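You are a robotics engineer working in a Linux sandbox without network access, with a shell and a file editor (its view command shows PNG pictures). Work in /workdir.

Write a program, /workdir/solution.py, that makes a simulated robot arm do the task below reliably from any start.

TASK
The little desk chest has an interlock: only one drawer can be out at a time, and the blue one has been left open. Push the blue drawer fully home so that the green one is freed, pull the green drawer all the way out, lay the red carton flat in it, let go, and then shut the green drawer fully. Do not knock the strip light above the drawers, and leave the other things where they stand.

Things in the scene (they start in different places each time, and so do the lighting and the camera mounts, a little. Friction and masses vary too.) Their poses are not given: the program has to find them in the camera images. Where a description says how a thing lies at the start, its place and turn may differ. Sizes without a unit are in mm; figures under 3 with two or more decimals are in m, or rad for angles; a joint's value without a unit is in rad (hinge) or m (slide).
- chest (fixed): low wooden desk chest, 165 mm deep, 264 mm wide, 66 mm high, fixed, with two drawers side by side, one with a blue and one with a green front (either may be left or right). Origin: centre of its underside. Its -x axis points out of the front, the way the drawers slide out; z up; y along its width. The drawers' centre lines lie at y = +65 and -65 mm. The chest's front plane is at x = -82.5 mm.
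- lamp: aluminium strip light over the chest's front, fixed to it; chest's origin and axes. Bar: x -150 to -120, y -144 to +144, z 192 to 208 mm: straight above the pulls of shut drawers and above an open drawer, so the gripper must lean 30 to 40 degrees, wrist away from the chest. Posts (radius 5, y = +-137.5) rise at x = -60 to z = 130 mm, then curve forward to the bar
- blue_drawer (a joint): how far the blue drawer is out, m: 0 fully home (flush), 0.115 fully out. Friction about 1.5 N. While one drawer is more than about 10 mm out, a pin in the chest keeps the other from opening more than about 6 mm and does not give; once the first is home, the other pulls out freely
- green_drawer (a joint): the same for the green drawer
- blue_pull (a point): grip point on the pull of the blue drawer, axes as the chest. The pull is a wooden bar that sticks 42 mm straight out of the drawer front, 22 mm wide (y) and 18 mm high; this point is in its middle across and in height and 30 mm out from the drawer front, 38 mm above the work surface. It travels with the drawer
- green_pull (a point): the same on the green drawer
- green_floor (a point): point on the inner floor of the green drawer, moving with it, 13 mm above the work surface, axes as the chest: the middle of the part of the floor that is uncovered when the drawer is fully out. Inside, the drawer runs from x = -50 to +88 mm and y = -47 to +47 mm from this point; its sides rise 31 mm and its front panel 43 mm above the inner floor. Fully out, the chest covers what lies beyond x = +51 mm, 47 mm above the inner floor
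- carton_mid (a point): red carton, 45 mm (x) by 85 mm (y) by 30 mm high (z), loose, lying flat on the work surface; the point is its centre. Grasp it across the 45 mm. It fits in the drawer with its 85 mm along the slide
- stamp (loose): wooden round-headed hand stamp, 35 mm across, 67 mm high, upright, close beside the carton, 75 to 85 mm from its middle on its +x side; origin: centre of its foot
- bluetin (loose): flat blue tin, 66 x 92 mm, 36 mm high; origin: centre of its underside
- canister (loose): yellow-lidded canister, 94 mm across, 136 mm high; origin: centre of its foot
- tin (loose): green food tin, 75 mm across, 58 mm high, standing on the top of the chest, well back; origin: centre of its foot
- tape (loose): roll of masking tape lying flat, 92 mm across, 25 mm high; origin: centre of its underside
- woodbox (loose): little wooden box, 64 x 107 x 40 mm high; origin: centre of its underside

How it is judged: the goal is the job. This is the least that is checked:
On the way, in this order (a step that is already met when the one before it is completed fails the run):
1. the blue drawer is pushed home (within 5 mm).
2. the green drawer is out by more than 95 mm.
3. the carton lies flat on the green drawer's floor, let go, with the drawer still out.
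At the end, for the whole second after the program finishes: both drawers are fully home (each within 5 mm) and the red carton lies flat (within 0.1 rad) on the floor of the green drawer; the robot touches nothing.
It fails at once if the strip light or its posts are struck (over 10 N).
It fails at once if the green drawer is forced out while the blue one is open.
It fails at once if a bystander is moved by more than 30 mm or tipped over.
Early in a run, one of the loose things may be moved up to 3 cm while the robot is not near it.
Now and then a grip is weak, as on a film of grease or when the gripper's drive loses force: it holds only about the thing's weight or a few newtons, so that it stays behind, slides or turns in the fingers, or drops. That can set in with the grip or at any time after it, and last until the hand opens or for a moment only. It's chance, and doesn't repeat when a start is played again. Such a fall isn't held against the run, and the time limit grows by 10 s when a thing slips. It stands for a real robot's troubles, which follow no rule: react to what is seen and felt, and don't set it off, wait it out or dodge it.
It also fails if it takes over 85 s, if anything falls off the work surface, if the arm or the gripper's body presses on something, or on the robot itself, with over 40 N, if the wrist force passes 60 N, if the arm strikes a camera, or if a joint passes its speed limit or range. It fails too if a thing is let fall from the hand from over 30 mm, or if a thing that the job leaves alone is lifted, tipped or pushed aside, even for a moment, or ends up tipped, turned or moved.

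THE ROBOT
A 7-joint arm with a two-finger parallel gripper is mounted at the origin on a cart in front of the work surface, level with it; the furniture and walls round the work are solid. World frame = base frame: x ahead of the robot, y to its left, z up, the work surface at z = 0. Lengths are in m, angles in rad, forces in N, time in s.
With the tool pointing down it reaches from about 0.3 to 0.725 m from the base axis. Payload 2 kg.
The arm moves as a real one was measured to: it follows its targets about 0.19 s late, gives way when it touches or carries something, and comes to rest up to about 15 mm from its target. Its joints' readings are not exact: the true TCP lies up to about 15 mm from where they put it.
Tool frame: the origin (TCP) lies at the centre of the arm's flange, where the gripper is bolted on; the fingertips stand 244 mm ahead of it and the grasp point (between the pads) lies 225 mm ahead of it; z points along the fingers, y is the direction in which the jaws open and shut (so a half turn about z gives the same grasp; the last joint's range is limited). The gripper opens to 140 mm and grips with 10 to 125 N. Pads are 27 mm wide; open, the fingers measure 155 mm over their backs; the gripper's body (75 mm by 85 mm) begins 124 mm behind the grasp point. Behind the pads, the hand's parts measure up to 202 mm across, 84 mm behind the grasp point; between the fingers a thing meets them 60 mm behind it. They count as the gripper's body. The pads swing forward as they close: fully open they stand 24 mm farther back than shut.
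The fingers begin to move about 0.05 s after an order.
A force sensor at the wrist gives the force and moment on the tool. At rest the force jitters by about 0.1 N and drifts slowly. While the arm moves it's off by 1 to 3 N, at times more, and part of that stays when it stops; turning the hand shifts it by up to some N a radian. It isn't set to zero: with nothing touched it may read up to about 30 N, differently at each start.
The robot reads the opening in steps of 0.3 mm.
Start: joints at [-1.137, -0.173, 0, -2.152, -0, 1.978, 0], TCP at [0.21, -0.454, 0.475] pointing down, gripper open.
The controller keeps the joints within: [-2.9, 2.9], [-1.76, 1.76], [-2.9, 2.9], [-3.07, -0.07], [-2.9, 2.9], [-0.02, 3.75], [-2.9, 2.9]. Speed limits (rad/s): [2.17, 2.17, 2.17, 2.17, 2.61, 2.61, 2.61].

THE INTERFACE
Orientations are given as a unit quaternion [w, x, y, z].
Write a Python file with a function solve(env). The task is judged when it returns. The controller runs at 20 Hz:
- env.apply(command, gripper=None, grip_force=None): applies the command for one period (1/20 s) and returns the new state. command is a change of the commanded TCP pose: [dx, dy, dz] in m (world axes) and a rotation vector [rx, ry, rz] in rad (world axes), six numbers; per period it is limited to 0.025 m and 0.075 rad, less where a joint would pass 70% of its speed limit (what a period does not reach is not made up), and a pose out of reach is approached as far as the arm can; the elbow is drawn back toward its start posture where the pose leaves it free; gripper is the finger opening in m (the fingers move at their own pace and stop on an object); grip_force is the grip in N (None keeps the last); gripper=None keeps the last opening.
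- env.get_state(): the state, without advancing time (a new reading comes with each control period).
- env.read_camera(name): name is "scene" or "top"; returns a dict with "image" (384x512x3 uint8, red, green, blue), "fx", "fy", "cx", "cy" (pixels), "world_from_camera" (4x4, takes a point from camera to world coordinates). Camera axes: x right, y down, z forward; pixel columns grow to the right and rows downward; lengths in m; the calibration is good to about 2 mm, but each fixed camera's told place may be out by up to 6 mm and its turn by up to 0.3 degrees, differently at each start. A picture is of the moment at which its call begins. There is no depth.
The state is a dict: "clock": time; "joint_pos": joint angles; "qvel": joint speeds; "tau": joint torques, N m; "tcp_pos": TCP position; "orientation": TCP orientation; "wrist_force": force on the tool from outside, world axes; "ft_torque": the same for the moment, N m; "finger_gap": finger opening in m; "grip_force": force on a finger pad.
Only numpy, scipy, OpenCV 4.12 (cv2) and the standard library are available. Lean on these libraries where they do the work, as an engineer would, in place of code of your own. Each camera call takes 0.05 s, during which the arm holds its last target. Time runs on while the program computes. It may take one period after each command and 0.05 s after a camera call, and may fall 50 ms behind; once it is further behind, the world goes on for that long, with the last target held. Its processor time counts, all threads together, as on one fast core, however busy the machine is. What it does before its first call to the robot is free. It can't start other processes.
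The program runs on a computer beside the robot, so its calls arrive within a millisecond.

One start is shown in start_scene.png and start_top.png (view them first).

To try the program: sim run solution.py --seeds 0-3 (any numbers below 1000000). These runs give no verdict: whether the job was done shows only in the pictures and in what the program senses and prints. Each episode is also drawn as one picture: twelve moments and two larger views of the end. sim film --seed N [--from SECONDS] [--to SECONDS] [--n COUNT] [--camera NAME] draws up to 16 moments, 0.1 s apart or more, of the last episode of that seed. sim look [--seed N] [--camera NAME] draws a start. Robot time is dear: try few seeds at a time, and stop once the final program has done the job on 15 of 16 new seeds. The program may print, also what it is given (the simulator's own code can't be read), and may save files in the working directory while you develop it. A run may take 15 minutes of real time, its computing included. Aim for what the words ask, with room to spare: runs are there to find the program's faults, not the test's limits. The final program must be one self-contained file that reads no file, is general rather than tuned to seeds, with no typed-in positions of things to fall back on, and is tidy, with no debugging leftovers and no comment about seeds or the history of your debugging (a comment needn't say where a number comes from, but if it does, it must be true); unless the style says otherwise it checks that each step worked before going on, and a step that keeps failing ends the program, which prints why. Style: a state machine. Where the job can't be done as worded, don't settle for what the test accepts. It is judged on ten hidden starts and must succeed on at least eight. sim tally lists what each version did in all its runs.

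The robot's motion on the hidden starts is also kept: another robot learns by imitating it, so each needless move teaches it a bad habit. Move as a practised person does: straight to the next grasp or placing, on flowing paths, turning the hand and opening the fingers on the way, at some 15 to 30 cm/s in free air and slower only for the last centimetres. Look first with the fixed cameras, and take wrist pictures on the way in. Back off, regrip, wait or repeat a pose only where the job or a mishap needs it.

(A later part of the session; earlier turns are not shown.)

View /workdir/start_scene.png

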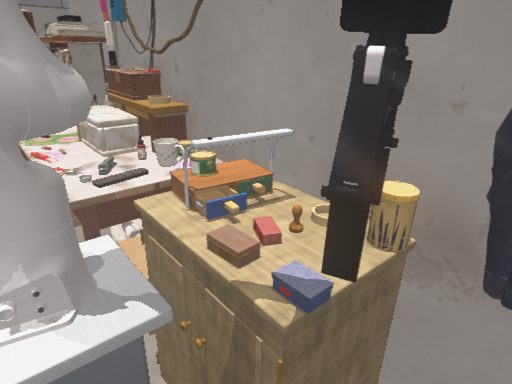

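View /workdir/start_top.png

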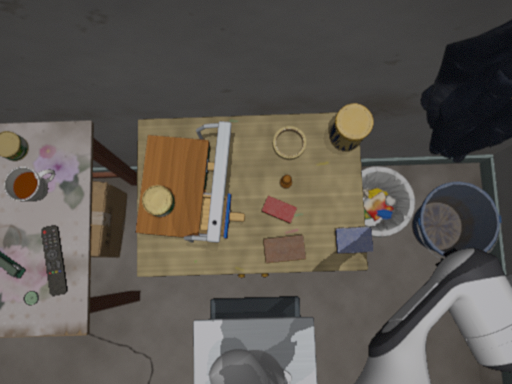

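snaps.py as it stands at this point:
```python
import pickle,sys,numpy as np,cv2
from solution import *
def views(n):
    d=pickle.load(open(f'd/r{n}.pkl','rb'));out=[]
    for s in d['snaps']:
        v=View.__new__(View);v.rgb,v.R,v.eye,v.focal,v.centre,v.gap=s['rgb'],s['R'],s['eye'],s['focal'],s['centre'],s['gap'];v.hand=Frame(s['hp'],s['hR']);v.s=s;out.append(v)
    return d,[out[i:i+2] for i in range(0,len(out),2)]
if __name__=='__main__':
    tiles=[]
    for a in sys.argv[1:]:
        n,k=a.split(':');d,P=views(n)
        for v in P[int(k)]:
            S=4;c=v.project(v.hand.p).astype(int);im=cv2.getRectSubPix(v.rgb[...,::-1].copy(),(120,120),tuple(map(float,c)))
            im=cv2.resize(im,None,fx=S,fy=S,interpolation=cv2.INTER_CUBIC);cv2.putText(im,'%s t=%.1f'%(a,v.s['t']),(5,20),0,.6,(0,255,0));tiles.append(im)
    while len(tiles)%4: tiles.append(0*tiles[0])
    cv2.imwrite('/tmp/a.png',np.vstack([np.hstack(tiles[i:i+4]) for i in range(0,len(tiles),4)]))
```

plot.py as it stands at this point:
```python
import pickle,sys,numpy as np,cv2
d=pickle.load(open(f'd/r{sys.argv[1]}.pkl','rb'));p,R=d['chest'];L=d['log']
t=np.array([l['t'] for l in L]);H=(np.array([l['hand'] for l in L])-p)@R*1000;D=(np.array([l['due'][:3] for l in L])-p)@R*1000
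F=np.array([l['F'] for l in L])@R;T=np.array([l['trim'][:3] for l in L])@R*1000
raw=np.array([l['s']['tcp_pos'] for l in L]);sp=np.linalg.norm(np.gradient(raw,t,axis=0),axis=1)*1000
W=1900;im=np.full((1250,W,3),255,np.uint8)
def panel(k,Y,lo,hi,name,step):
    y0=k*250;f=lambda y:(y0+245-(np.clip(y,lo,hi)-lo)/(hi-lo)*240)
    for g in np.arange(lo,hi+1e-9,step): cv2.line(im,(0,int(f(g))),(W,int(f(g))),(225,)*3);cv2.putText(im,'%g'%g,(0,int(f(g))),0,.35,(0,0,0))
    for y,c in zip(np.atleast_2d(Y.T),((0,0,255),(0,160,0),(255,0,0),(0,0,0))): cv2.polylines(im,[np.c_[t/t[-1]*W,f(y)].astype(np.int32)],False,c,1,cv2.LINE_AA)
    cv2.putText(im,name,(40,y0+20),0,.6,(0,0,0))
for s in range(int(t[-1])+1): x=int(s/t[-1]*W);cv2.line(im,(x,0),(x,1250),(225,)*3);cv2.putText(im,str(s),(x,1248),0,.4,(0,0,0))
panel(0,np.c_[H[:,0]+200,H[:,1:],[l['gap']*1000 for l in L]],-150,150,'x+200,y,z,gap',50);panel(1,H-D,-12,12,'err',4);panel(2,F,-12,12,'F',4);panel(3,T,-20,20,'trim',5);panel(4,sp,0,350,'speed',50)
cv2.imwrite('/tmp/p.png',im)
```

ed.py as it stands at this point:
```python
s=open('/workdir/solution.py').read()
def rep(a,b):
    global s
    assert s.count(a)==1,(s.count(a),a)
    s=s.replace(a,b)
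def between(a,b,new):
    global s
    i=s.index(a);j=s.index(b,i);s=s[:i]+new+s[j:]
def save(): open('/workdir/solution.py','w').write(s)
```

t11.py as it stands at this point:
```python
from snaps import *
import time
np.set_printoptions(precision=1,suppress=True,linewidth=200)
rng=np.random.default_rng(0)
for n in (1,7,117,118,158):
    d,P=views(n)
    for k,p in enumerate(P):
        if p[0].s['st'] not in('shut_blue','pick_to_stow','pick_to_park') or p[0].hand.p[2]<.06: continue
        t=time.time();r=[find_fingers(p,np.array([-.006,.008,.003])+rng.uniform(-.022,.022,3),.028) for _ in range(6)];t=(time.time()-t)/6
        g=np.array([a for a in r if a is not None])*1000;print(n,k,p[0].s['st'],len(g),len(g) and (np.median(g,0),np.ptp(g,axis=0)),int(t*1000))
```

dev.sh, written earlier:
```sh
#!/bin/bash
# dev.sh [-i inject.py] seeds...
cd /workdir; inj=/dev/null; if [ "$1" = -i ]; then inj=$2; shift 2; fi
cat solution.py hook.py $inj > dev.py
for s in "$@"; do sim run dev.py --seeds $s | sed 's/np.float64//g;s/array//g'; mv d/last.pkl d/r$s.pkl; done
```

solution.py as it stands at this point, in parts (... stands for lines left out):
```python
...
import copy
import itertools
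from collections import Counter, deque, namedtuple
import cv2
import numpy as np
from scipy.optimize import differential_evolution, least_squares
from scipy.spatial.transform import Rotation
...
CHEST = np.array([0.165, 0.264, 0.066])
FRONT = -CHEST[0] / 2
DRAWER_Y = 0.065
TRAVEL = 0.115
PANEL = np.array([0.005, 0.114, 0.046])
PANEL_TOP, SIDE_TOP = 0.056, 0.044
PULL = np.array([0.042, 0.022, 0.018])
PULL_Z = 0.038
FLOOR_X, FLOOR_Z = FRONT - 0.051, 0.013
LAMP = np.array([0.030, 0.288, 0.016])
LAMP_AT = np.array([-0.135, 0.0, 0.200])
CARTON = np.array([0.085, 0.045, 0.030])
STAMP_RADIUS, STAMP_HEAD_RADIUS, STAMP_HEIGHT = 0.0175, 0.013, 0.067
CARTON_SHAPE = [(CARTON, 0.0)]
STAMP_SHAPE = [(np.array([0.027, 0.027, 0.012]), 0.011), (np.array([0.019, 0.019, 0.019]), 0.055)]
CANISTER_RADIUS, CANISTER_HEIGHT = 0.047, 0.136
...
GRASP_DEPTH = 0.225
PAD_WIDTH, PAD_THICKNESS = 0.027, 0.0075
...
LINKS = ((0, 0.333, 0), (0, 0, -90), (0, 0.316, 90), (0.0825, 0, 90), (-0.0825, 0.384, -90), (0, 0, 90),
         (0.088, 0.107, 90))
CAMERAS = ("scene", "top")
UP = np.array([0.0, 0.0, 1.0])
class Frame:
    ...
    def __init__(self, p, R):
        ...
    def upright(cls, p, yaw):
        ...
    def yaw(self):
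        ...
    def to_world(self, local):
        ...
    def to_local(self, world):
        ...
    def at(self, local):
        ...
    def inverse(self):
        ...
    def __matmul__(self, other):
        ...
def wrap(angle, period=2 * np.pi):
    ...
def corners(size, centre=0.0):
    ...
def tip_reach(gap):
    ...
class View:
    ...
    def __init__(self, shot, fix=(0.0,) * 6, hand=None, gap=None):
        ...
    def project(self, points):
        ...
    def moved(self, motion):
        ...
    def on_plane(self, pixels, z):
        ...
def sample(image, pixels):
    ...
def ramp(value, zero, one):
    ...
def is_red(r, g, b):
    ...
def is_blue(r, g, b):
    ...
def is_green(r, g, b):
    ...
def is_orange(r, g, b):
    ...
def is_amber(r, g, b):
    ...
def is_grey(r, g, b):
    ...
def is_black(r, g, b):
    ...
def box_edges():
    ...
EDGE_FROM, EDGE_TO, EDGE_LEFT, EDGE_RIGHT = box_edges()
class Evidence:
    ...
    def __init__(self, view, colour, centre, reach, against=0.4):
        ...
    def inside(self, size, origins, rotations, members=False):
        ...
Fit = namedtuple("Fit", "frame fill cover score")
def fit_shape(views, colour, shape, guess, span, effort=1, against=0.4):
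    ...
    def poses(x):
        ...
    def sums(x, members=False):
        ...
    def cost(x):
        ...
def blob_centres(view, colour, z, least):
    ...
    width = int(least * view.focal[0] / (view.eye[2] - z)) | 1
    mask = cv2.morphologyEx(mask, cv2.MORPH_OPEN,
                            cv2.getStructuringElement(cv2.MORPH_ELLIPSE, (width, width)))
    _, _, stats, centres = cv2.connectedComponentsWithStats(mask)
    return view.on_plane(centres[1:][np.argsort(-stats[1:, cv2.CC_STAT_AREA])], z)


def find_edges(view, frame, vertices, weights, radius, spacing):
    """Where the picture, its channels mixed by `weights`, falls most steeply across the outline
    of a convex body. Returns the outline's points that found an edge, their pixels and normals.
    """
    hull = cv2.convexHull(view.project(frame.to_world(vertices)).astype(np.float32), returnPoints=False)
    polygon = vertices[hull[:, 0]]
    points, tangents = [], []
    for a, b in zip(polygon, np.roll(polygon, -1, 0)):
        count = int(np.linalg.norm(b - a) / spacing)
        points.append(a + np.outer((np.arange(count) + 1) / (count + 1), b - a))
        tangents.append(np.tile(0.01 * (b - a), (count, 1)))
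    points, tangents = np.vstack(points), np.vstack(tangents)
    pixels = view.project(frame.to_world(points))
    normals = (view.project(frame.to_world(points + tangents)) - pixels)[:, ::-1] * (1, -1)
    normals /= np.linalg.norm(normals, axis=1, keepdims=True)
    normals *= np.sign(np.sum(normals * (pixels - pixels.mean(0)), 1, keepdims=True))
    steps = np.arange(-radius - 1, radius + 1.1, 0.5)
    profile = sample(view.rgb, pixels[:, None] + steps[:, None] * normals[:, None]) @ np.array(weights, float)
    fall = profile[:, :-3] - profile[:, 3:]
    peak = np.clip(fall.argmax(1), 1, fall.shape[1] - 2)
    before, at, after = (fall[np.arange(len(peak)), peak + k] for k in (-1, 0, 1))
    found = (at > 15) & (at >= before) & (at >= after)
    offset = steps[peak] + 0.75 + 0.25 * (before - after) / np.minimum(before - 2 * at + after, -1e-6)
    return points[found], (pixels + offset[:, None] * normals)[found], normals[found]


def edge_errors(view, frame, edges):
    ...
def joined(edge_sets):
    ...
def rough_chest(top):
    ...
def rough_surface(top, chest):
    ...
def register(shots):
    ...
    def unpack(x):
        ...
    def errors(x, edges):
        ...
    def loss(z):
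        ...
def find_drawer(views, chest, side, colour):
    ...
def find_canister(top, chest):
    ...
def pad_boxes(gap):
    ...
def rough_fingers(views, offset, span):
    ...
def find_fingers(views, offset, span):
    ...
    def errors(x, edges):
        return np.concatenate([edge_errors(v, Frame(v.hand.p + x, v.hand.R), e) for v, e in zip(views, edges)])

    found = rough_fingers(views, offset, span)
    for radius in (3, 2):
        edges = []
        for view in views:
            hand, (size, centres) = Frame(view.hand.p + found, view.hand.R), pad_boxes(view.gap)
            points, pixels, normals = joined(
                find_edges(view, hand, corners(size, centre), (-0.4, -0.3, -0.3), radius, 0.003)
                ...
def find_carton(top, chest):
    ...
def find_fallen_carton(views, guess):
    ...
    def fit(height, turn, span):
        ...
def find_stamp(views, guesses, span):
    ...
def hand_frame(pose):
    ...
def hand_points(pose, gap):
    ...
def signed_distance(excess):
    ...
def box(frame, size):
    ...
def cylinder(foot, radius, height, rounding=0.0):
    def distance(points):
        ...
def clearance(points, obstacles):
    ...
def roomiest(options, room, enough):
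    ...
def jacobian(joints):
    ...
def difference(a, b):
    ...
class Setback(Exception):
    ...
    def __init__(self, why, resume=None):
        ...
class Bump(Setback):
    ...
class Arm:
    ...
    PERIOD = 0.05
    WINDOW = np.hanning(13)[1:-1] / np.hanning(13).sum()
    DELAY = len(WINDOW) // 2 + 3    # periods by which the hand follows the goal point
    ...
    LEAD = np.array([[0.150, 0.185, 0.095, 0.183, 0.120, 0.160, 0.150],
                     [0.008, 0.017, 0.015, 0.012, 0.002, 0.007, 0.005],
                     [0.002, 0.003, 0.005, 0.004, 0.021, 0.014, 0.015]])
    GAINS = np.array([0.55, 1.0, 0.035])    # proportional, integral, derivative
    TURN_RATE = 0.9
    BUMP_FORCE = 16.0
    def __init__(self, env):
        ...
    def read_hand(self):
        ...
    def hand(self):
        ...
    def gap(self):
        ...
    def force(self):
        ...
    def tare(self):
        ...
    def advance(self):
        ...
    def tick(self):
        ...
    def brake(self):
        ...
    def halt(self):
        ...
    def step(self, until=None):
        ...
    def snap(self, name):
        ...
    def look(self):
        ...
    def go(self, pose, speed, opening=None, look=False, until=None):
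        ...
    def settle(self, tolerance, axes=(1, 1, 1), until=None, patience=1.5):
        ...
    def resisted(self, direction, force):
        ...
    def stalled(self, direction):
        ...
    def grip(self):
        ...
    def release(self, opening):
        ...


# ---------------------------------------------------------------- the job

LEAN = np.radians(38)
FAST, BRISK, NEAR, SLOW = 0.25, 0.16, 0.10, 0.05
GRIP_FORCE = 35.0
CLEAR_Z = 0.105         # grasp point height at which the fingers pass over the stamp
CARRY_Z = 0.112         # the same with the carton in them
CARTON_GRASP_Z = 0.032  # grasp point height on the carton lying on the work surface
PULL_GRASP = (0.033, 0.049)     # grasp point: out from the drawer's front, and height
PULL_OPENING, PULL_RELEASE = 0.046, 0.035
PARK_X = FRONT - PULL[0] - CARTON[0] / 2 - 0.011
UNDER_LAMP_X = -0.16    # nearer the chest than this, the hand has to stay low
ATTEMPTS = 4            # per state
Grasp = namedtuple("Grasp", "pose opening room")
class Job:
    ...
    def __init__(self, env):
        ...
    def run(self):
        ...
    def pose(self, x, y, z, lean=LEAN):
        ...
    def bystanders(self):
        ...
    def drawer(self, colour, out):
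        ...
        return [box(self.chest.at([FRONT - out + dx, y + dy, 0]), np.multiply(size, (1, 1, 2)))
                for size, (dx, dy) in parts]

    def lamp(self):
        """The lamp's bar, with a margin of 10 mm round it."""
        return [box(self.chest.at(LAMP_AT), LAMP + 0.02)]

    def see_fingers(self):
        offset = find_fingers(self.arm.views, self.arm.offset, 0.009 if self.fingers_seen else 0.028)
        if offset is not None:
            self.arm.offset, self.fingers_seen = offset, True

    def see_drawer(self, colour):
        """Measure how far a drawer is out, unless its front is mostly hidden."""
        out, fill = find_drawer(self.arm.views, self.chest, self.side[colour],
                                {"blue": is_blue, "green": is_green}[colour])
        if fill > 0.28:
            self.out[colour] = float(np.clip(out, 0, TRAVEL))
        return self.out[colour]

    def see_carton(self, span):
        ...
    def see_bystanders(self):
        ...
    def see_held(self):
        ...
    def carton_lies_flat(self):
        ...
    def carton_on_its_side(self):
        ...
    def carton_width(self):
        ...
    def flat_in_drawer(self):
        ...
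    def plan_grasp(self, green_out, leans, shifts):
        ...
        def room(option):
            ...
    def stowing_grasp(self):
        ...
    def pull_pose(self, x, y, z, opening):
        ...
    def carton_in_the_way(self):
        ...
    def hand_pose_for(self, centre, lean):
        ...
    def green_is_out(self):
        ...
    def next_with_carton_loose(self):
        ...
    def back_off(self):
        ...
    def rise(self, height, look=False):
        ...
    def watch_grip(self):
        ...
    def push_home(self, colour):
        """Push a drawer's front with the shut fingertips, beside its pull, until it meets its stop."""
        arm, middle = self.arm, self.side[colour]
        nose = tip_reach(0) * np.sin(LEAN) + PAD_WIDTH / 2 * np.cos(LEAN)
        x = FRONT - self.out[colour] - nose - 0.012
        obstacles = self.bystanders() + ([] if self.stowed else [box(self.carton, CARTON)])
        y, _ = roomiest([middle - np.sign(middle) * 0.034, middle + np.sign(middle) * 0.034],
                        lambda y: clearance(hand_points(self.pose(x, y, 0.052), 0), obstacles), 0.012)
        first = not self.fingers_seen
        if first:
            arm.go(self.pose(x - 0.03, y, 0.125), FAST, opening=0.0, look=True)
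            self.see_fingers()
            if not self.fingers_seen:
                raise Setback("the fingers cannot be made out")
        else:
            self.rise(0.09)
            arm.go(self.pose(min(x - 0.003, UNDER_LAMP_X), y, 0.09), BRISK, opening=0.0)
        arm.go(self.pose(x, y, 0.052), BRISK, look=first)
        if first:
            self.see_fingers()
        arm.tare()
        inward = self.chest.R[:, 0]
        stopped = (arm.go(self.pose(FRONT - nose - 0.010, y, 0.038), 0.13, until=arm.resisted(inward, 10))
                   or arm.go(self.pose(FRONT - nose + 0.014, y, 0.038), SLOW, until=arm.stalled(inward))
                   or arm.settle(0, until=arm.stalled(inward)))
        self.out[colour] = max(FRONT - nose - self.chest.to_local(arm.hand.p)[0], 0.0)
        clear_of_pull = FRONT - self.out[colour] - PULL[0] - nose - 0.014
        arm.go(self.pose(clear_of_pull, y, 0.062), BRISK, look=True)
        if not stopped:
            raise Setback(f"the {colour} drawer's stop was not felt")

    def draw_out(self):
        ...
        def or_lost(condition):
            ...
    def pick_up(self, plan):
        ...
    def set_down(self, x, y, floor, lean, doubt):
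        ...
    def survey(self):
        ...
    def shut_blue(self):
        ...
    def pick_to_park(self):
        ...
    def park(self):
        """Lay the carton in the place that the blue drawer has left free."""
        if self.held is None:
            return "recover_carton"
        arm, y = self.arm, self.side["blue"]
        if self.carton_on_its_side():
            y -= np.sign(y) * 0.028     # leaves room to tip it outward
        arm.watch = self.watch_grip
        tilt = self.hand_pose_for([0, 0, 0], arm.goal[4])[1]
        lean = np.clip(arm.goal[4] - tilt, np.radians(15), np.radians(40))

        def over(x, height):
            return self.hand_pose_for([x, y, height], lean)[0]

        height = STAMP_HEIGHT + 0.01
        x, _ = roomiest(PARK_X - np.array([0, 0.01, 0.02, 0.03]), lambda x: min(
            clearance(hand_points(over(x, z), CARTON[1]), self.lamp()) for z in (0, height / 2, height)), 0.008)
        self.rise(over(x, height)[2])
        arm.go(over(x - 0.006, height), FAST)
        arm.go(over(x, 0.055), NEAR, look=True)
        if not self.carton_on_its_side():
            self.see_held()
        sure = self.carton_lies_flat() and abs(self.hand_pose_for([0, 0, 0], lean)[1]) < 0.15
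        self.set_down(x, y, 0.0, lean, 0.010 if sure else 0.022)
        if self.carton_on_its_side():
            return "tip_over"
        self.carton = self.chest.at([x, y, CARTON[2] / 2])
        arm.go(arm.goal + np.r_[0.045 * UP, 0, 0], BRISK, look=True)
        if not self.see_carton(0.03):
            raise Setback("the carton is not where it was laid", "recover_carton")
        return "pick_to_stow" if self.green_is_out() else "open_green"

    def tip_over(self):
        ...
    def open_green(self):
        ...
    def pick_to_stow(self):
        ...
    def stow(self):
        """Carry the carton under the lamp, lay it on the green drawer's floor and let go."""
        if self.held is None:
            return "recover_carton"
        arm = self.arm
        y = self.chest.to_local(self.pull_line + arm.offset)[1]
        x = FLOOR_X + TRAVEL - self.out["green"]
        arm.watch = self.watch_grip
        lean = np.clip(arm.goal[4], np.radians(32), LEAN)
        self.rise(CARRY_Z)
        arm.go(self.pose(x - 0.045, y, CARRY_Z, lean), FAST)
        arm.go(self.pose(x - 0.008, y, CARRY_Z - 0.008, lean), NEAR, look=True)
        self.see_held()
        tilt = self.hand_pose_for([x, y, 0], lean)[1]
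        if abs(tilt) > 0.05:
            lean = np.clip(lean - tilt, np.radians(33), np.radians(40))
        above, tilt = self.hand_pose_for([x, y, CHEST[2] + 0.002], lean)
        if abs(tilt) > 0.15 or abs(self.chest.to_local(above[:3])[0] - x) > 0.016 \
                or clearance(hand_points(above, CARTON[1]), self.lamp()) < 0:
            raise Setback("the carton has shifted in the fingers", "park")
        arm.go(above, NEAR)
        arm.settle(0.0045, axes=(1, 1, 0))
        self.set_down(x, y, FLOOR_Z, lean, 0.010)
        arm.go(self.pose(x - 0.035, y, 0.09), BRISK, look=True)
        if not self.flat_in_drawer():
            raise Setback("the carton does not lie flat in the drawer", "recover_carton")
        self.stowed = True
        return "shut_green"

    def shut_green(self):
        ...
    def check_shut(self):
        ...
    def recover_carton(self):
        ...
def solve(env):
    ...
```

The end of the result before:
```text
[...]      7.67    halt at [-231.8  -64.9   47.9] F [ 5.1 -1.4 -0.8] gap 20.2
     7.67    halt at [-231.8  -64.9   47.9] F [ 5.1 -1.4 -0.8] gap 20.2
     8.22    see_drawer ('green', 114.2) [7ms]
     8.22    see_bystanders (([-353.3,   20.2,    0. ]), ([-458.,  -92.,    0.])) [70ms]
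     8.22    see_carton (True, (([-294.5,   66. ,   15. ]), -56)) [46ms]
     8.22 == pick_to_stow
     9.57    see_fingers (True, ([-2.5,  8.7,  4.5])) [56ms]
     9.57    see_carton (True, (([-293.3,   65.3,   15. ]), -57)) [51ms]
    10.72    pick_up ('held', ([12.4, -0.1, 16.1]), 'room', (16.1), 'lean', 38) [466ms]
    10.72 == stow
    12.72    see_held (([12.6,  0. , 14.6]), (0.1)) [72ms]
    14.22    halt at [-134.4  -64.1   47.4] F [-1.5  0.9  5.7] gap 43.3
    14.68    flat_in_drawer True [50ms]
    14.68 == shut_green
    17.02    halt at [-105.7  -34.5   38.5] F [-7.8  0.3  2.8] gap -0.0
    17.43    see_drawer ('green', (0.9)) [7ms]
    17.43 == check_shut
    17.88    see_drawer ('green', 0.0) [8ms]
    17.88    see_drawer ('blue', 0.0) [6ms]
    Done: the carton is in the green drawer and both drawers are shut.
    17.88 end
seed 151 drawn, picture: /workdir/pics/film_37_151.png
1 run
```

```bash
cd /workdir; export OPENBLAS_NUM_THREADS=1; cat > clr.py <<'E'
from snaps import *
import re
for n in sys.argv[1:]:
    d,P=views(n);ch=Frame(*d['chest']);lamp=box(ch.at(LAMP_AT),LAMP)
    m=re.findall(r'-?\d+\.\d*',[e for e in d['ev'] if 'survey (' in e][0].split('array')[2]);st=ch.to_world(np.array(m[:3],float)/1000)
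    so=[cylinder(st,STAMP_RADIUS,.02),cylinder(st,.013,.067,.013)];r=[]
    for l in d['log']:
        R=Rotation.from_quat(l['s']['orientation'],scalar_first=True).as_matrix();pts=hand_points(np.r_[l['hand'],np.arctan2(-R[0,1],R[1,1]),np.arccos(min(1,-R[2,2]))],max(l['gap'],0))
        r.append((lamp(pts).min(),clearance(pts,so),pts[:,2].min()))
    r=np.array(r)*1000;print(n,*['%s %.0f@%s'%(k,r[:,i].min(),d['log'][r[:,i].argmin()]['st']) for i,k in enumerate(('lamp','stamp','table'))])
E
python3 clr.py 0 3 6 8 11 117 118 160 145 138 151
cat > t14.py <<'E'
from snaps import *
d,P=views(145);p=[q for q in P if q[0].s['st']=='pick_to_stow'][0];T=[]
off=find_fingers(p,p[0].s['off'],.009);print(off,p[0].s['off'])
for v in p:
    S=10;o=v.project(v.hand.p).astype(int)-45;im=cv2.resize(v.rgb[o[1]:o[1]+90,o[0]:o[0]+90,::-1],None,fx=S,fy=S,interpolation=cv2.INTER_CUBIC)
    size,cs=pad_boxes(v.gap)
    for f,col in((off,(0,255,0)),(p[0].s['off'],(0,0,255))):
        for c in cs: cv2.polylines(im,[cv2.convexHull(((v.project(v.hand.to_world(corners(size,c))+f)-o+.5)*S).astype(np.int32))],True,col)
    T.append(im)
cv2.imwrite('/tmp/a.png',np.hstack(T))
E
python3 t14.py; python3 plot.py 145
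```

View /tmp/a.png

View /tmp/p.png

```text
0 lamp 17@shut_blue stamp 25@pick_to_stow table 11@pick_to_stow
3 lamp 17@shut_green stamp 25@pick_to_stow table 11@tip_over
6 lamp 17@shut_green stamp 27@pick_to_stow table 6@park
8 lamp 17@shut_green stamp 18@pick_to_stow table 14@pick_to_stow
11 lamp 19@shut_blue stamp 22@pick_to_park table 11@pick_to_park
117 lamp 16@shut_blue stamp 22@pick_to_stow table 13@pick_to_stow
118 lamp 16@shut_green stamp 2@open_green table 10@pick_to_park
160 lamp 17@shut_blue stamp 16@open_green table 11@park
145 lamp 17@shut_blue stamp 19@pick_to_stow table 13@pick_to_stow
138 lamp 16@shut_blue stamp 8@pick_to_stow table 11@park
151 lamp 17@shut_blue stamp 19@pick_to_stow table 13@stow
[-0.00505032  0.00541629  0.01042259] [-0.00389482  0.00698576  0.00453764]
```

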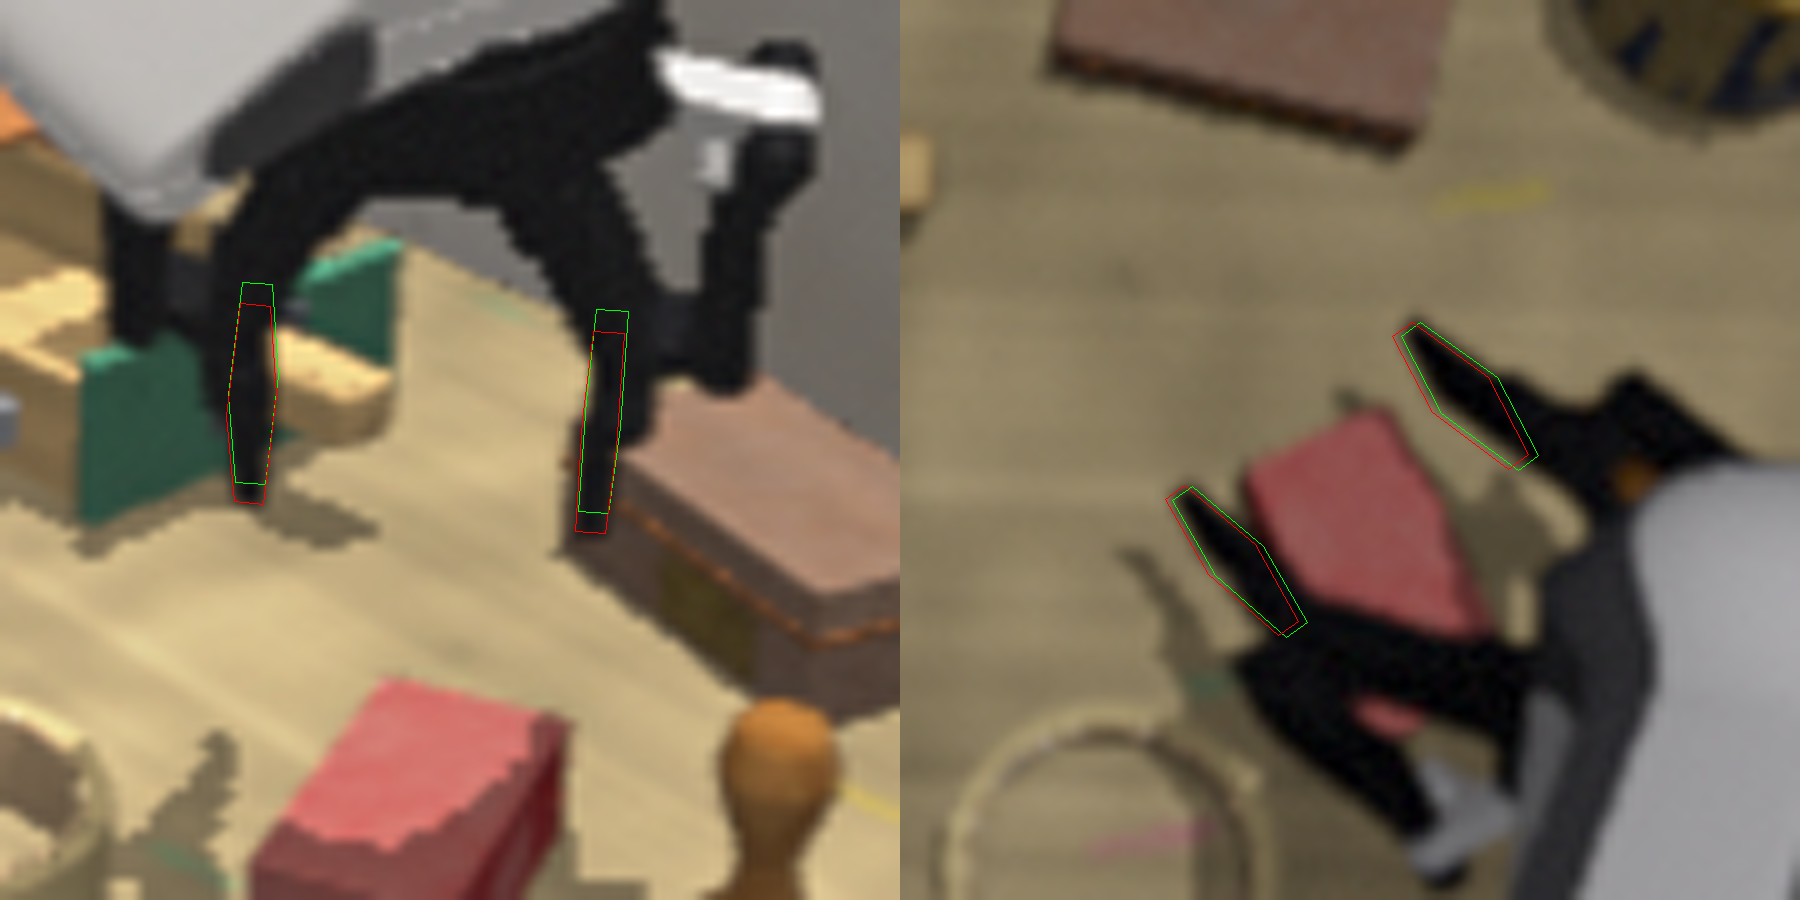

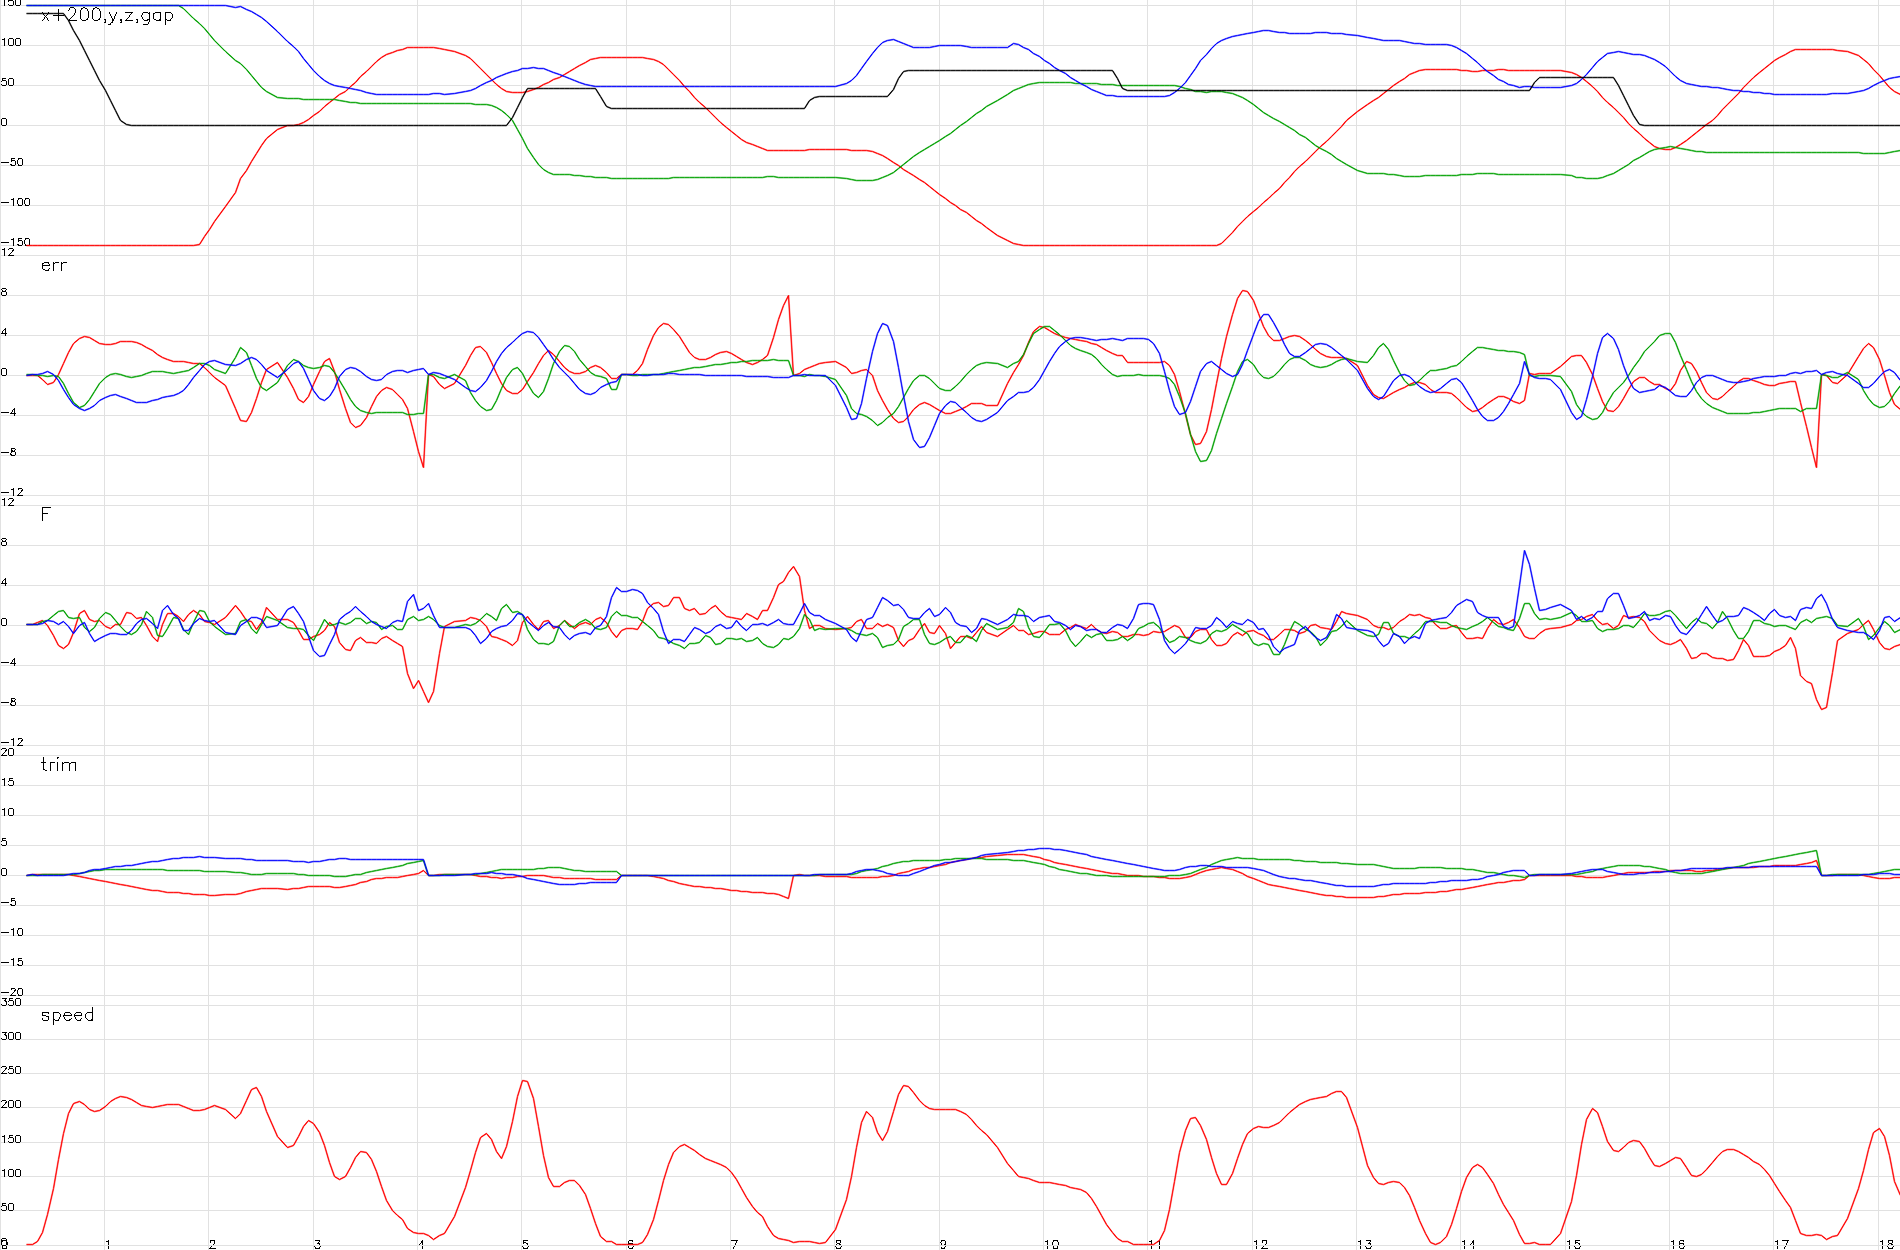

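```bash
cd /workdir; export OPENBLAS_NUM_THREADS=1; python3 - <<'E'
from ed import *
rep("count = int(np.linalg.norm(b - a) / spacing)","count = max(int(np.linalg.norm(b - a) / spacing), least)")
rep("def find_edges(view, frame, vertices, weights, radius, spacing):","def find_edges(view, frame, vertices, weights, radius, spacing, least=0):")
rep("(-0.4, -0.3, -0.3), radius, 0.003)","(-0.4, -0.3, -0.3), radius, 0.004, least=7)")
between("    def see_fingers(self):","    def see_drawer",'''    def see_fingers(self):
        """Measure the error of the hand's read place; it varies little, so later looks only trim it."""
        span, most = (0.009, 0.003) if self.fingers_seen else (0.028, np.inf)
        offset = find_fingers(self.arm.views, self.arm.offset, span)
        if offset is not None:
            self.arm.offset = self.arm.offset + np.clip(offset - self.arm.offset, -most, most)
            self.fingers_seen = True

''')
rep("CLEAR_Z = 0.105 ","CLEAR_Z = 0.110 ")
rep("CARRY_Z = 0.112 ","CARRY_Z = 0.117 ")
rep("CARRY_Z - 0.008","CARRY_Z - 0.011")
rep("height = STAMP_HEIGHT + 0.01\n","height = STAMP_HEIGHT + 0.015\n")
rep("0.010, y, 0.038)","0.010, y, 0.035)")
rep("0.014, y, 0.038)","0.014, y, 0.035)")
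save()
E
cat > t11.py <<'E'
from snaps import *
np.set_printoptions(precision=1,suppress=True,linewidth=200)
for n in (0,3,6,8,11,117,118,158,160,145,138,151):
    d,P=views(n);o=[]
    for k,p in enumerate(P):
        if p[0].s['st'] not in('shut_blue','pick_to_stow','pick_to_park') or p[0].hand.p[2]<.06: continue
        r=find_fingers(p,p[0].s['off'],.028 if k==0 else .009);o.append(None if r is None else r*1000)
    print(n,*o)
E
python3 t11.py; ./dev.sh 118 | grep -v "fit \[" | grep "seed\|peaks\|halt\|Done\|:  *the\|Giv"; python3 clr.py 118
```

```text
0 [-1.5  5.1  2.9] [-1.7  4.6  3.3] [-1.1  3.6  3.9] [-0.3  4.7  3.9]
3 [-2.9  7.7  3.2] [-3.7  6.9  5. ] [-1.7  5.8  4.6] [-2.   6.2  5.4] [-3.8  6.7  5.2]
6 [-2.5  8.1  2.6] [-3.4  7.4  3.6] [-2.2  8.1  4.8] [-2.9  8.5  4.6] [-5.3  6.3  2.8]
8 [-3.5  5.3  3.1] [-3.2  5.1  4.8] [-2.5  5.6  4.4]
11 [-5.8  6.5  3.1] [-6.3  7.   4.4] [-8.4  9.2  4.8] [-7.3  7.7  4. ] [-3.6  6.6  6. ]
117 [-6.2  5.9  3.3] [-7.1  5.2  4.9] [-5.7  4.1  4.8]
118 [-8.6  8.3  2.6] [-10.    7.3   4.2] [-11.    7.2   3.9]
158 [-7.9  6.5  2.6] [-8.1  6.7  4.4] [-9.2  7.7  2.4] [-8.1  6.3  4.4]
160 [-3.1  4.6  2.6] [-3.4  4.1  4.1] [-4.5  4.2  3.7] [-3.2  4.3  4.6]
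145 [-3.5  8.   3.7] [-4.   6.5  5. ] [-4.   5.9  3.8]
138 [-5.   4.4  3. ] [-5.6  5.5  3.2] [-6.5  4.2  3.9] [-7.   4.2  3.5]
151 [-3.1 10.4  3.5] [-3.9 10.3  4.5] [-2.7  8.5  4.2]
seed 118: ran (18.1 s, 0.1 s of it while the program computed)
  peaks (forces smoothed over 0.04 s; joint_speed as a share of its limit): {'wrist_N': 8.16, 'joint_speed': 0.34}
     4.20    halt at [-103.5   27.2   36.5] F [-6.6  0.8  2.1] gap -0.0
     6.05    halt at [-115.9  -67.1   48.3] F [-0.5  1.8  2.9] gap 20.2
     7.70    halt at [-232.1  -67.4   50.1] F [ 5.  -0.2  0.6] gap 20.2
     7.70    halt at [-232.1  -67.4   50.1] F [ 5.  -0.2  0.6] gap 20.2
    13.05    halt at [-131.   -63.5   51.4] F [-0.5  1.1  4.4] gap 42.7
    15.90    halt at [-103.   -34.6   35.8] F [-6.4  0.1  2.8] gap -0.0
    Done: the carton is in the green drawer and both drawers are shut.
seed 118 drawn, picture: /workdir/pics/film_38_118.png
118 lamp 15@stow stamp 2@open_green table 12@pick_to_stow
```

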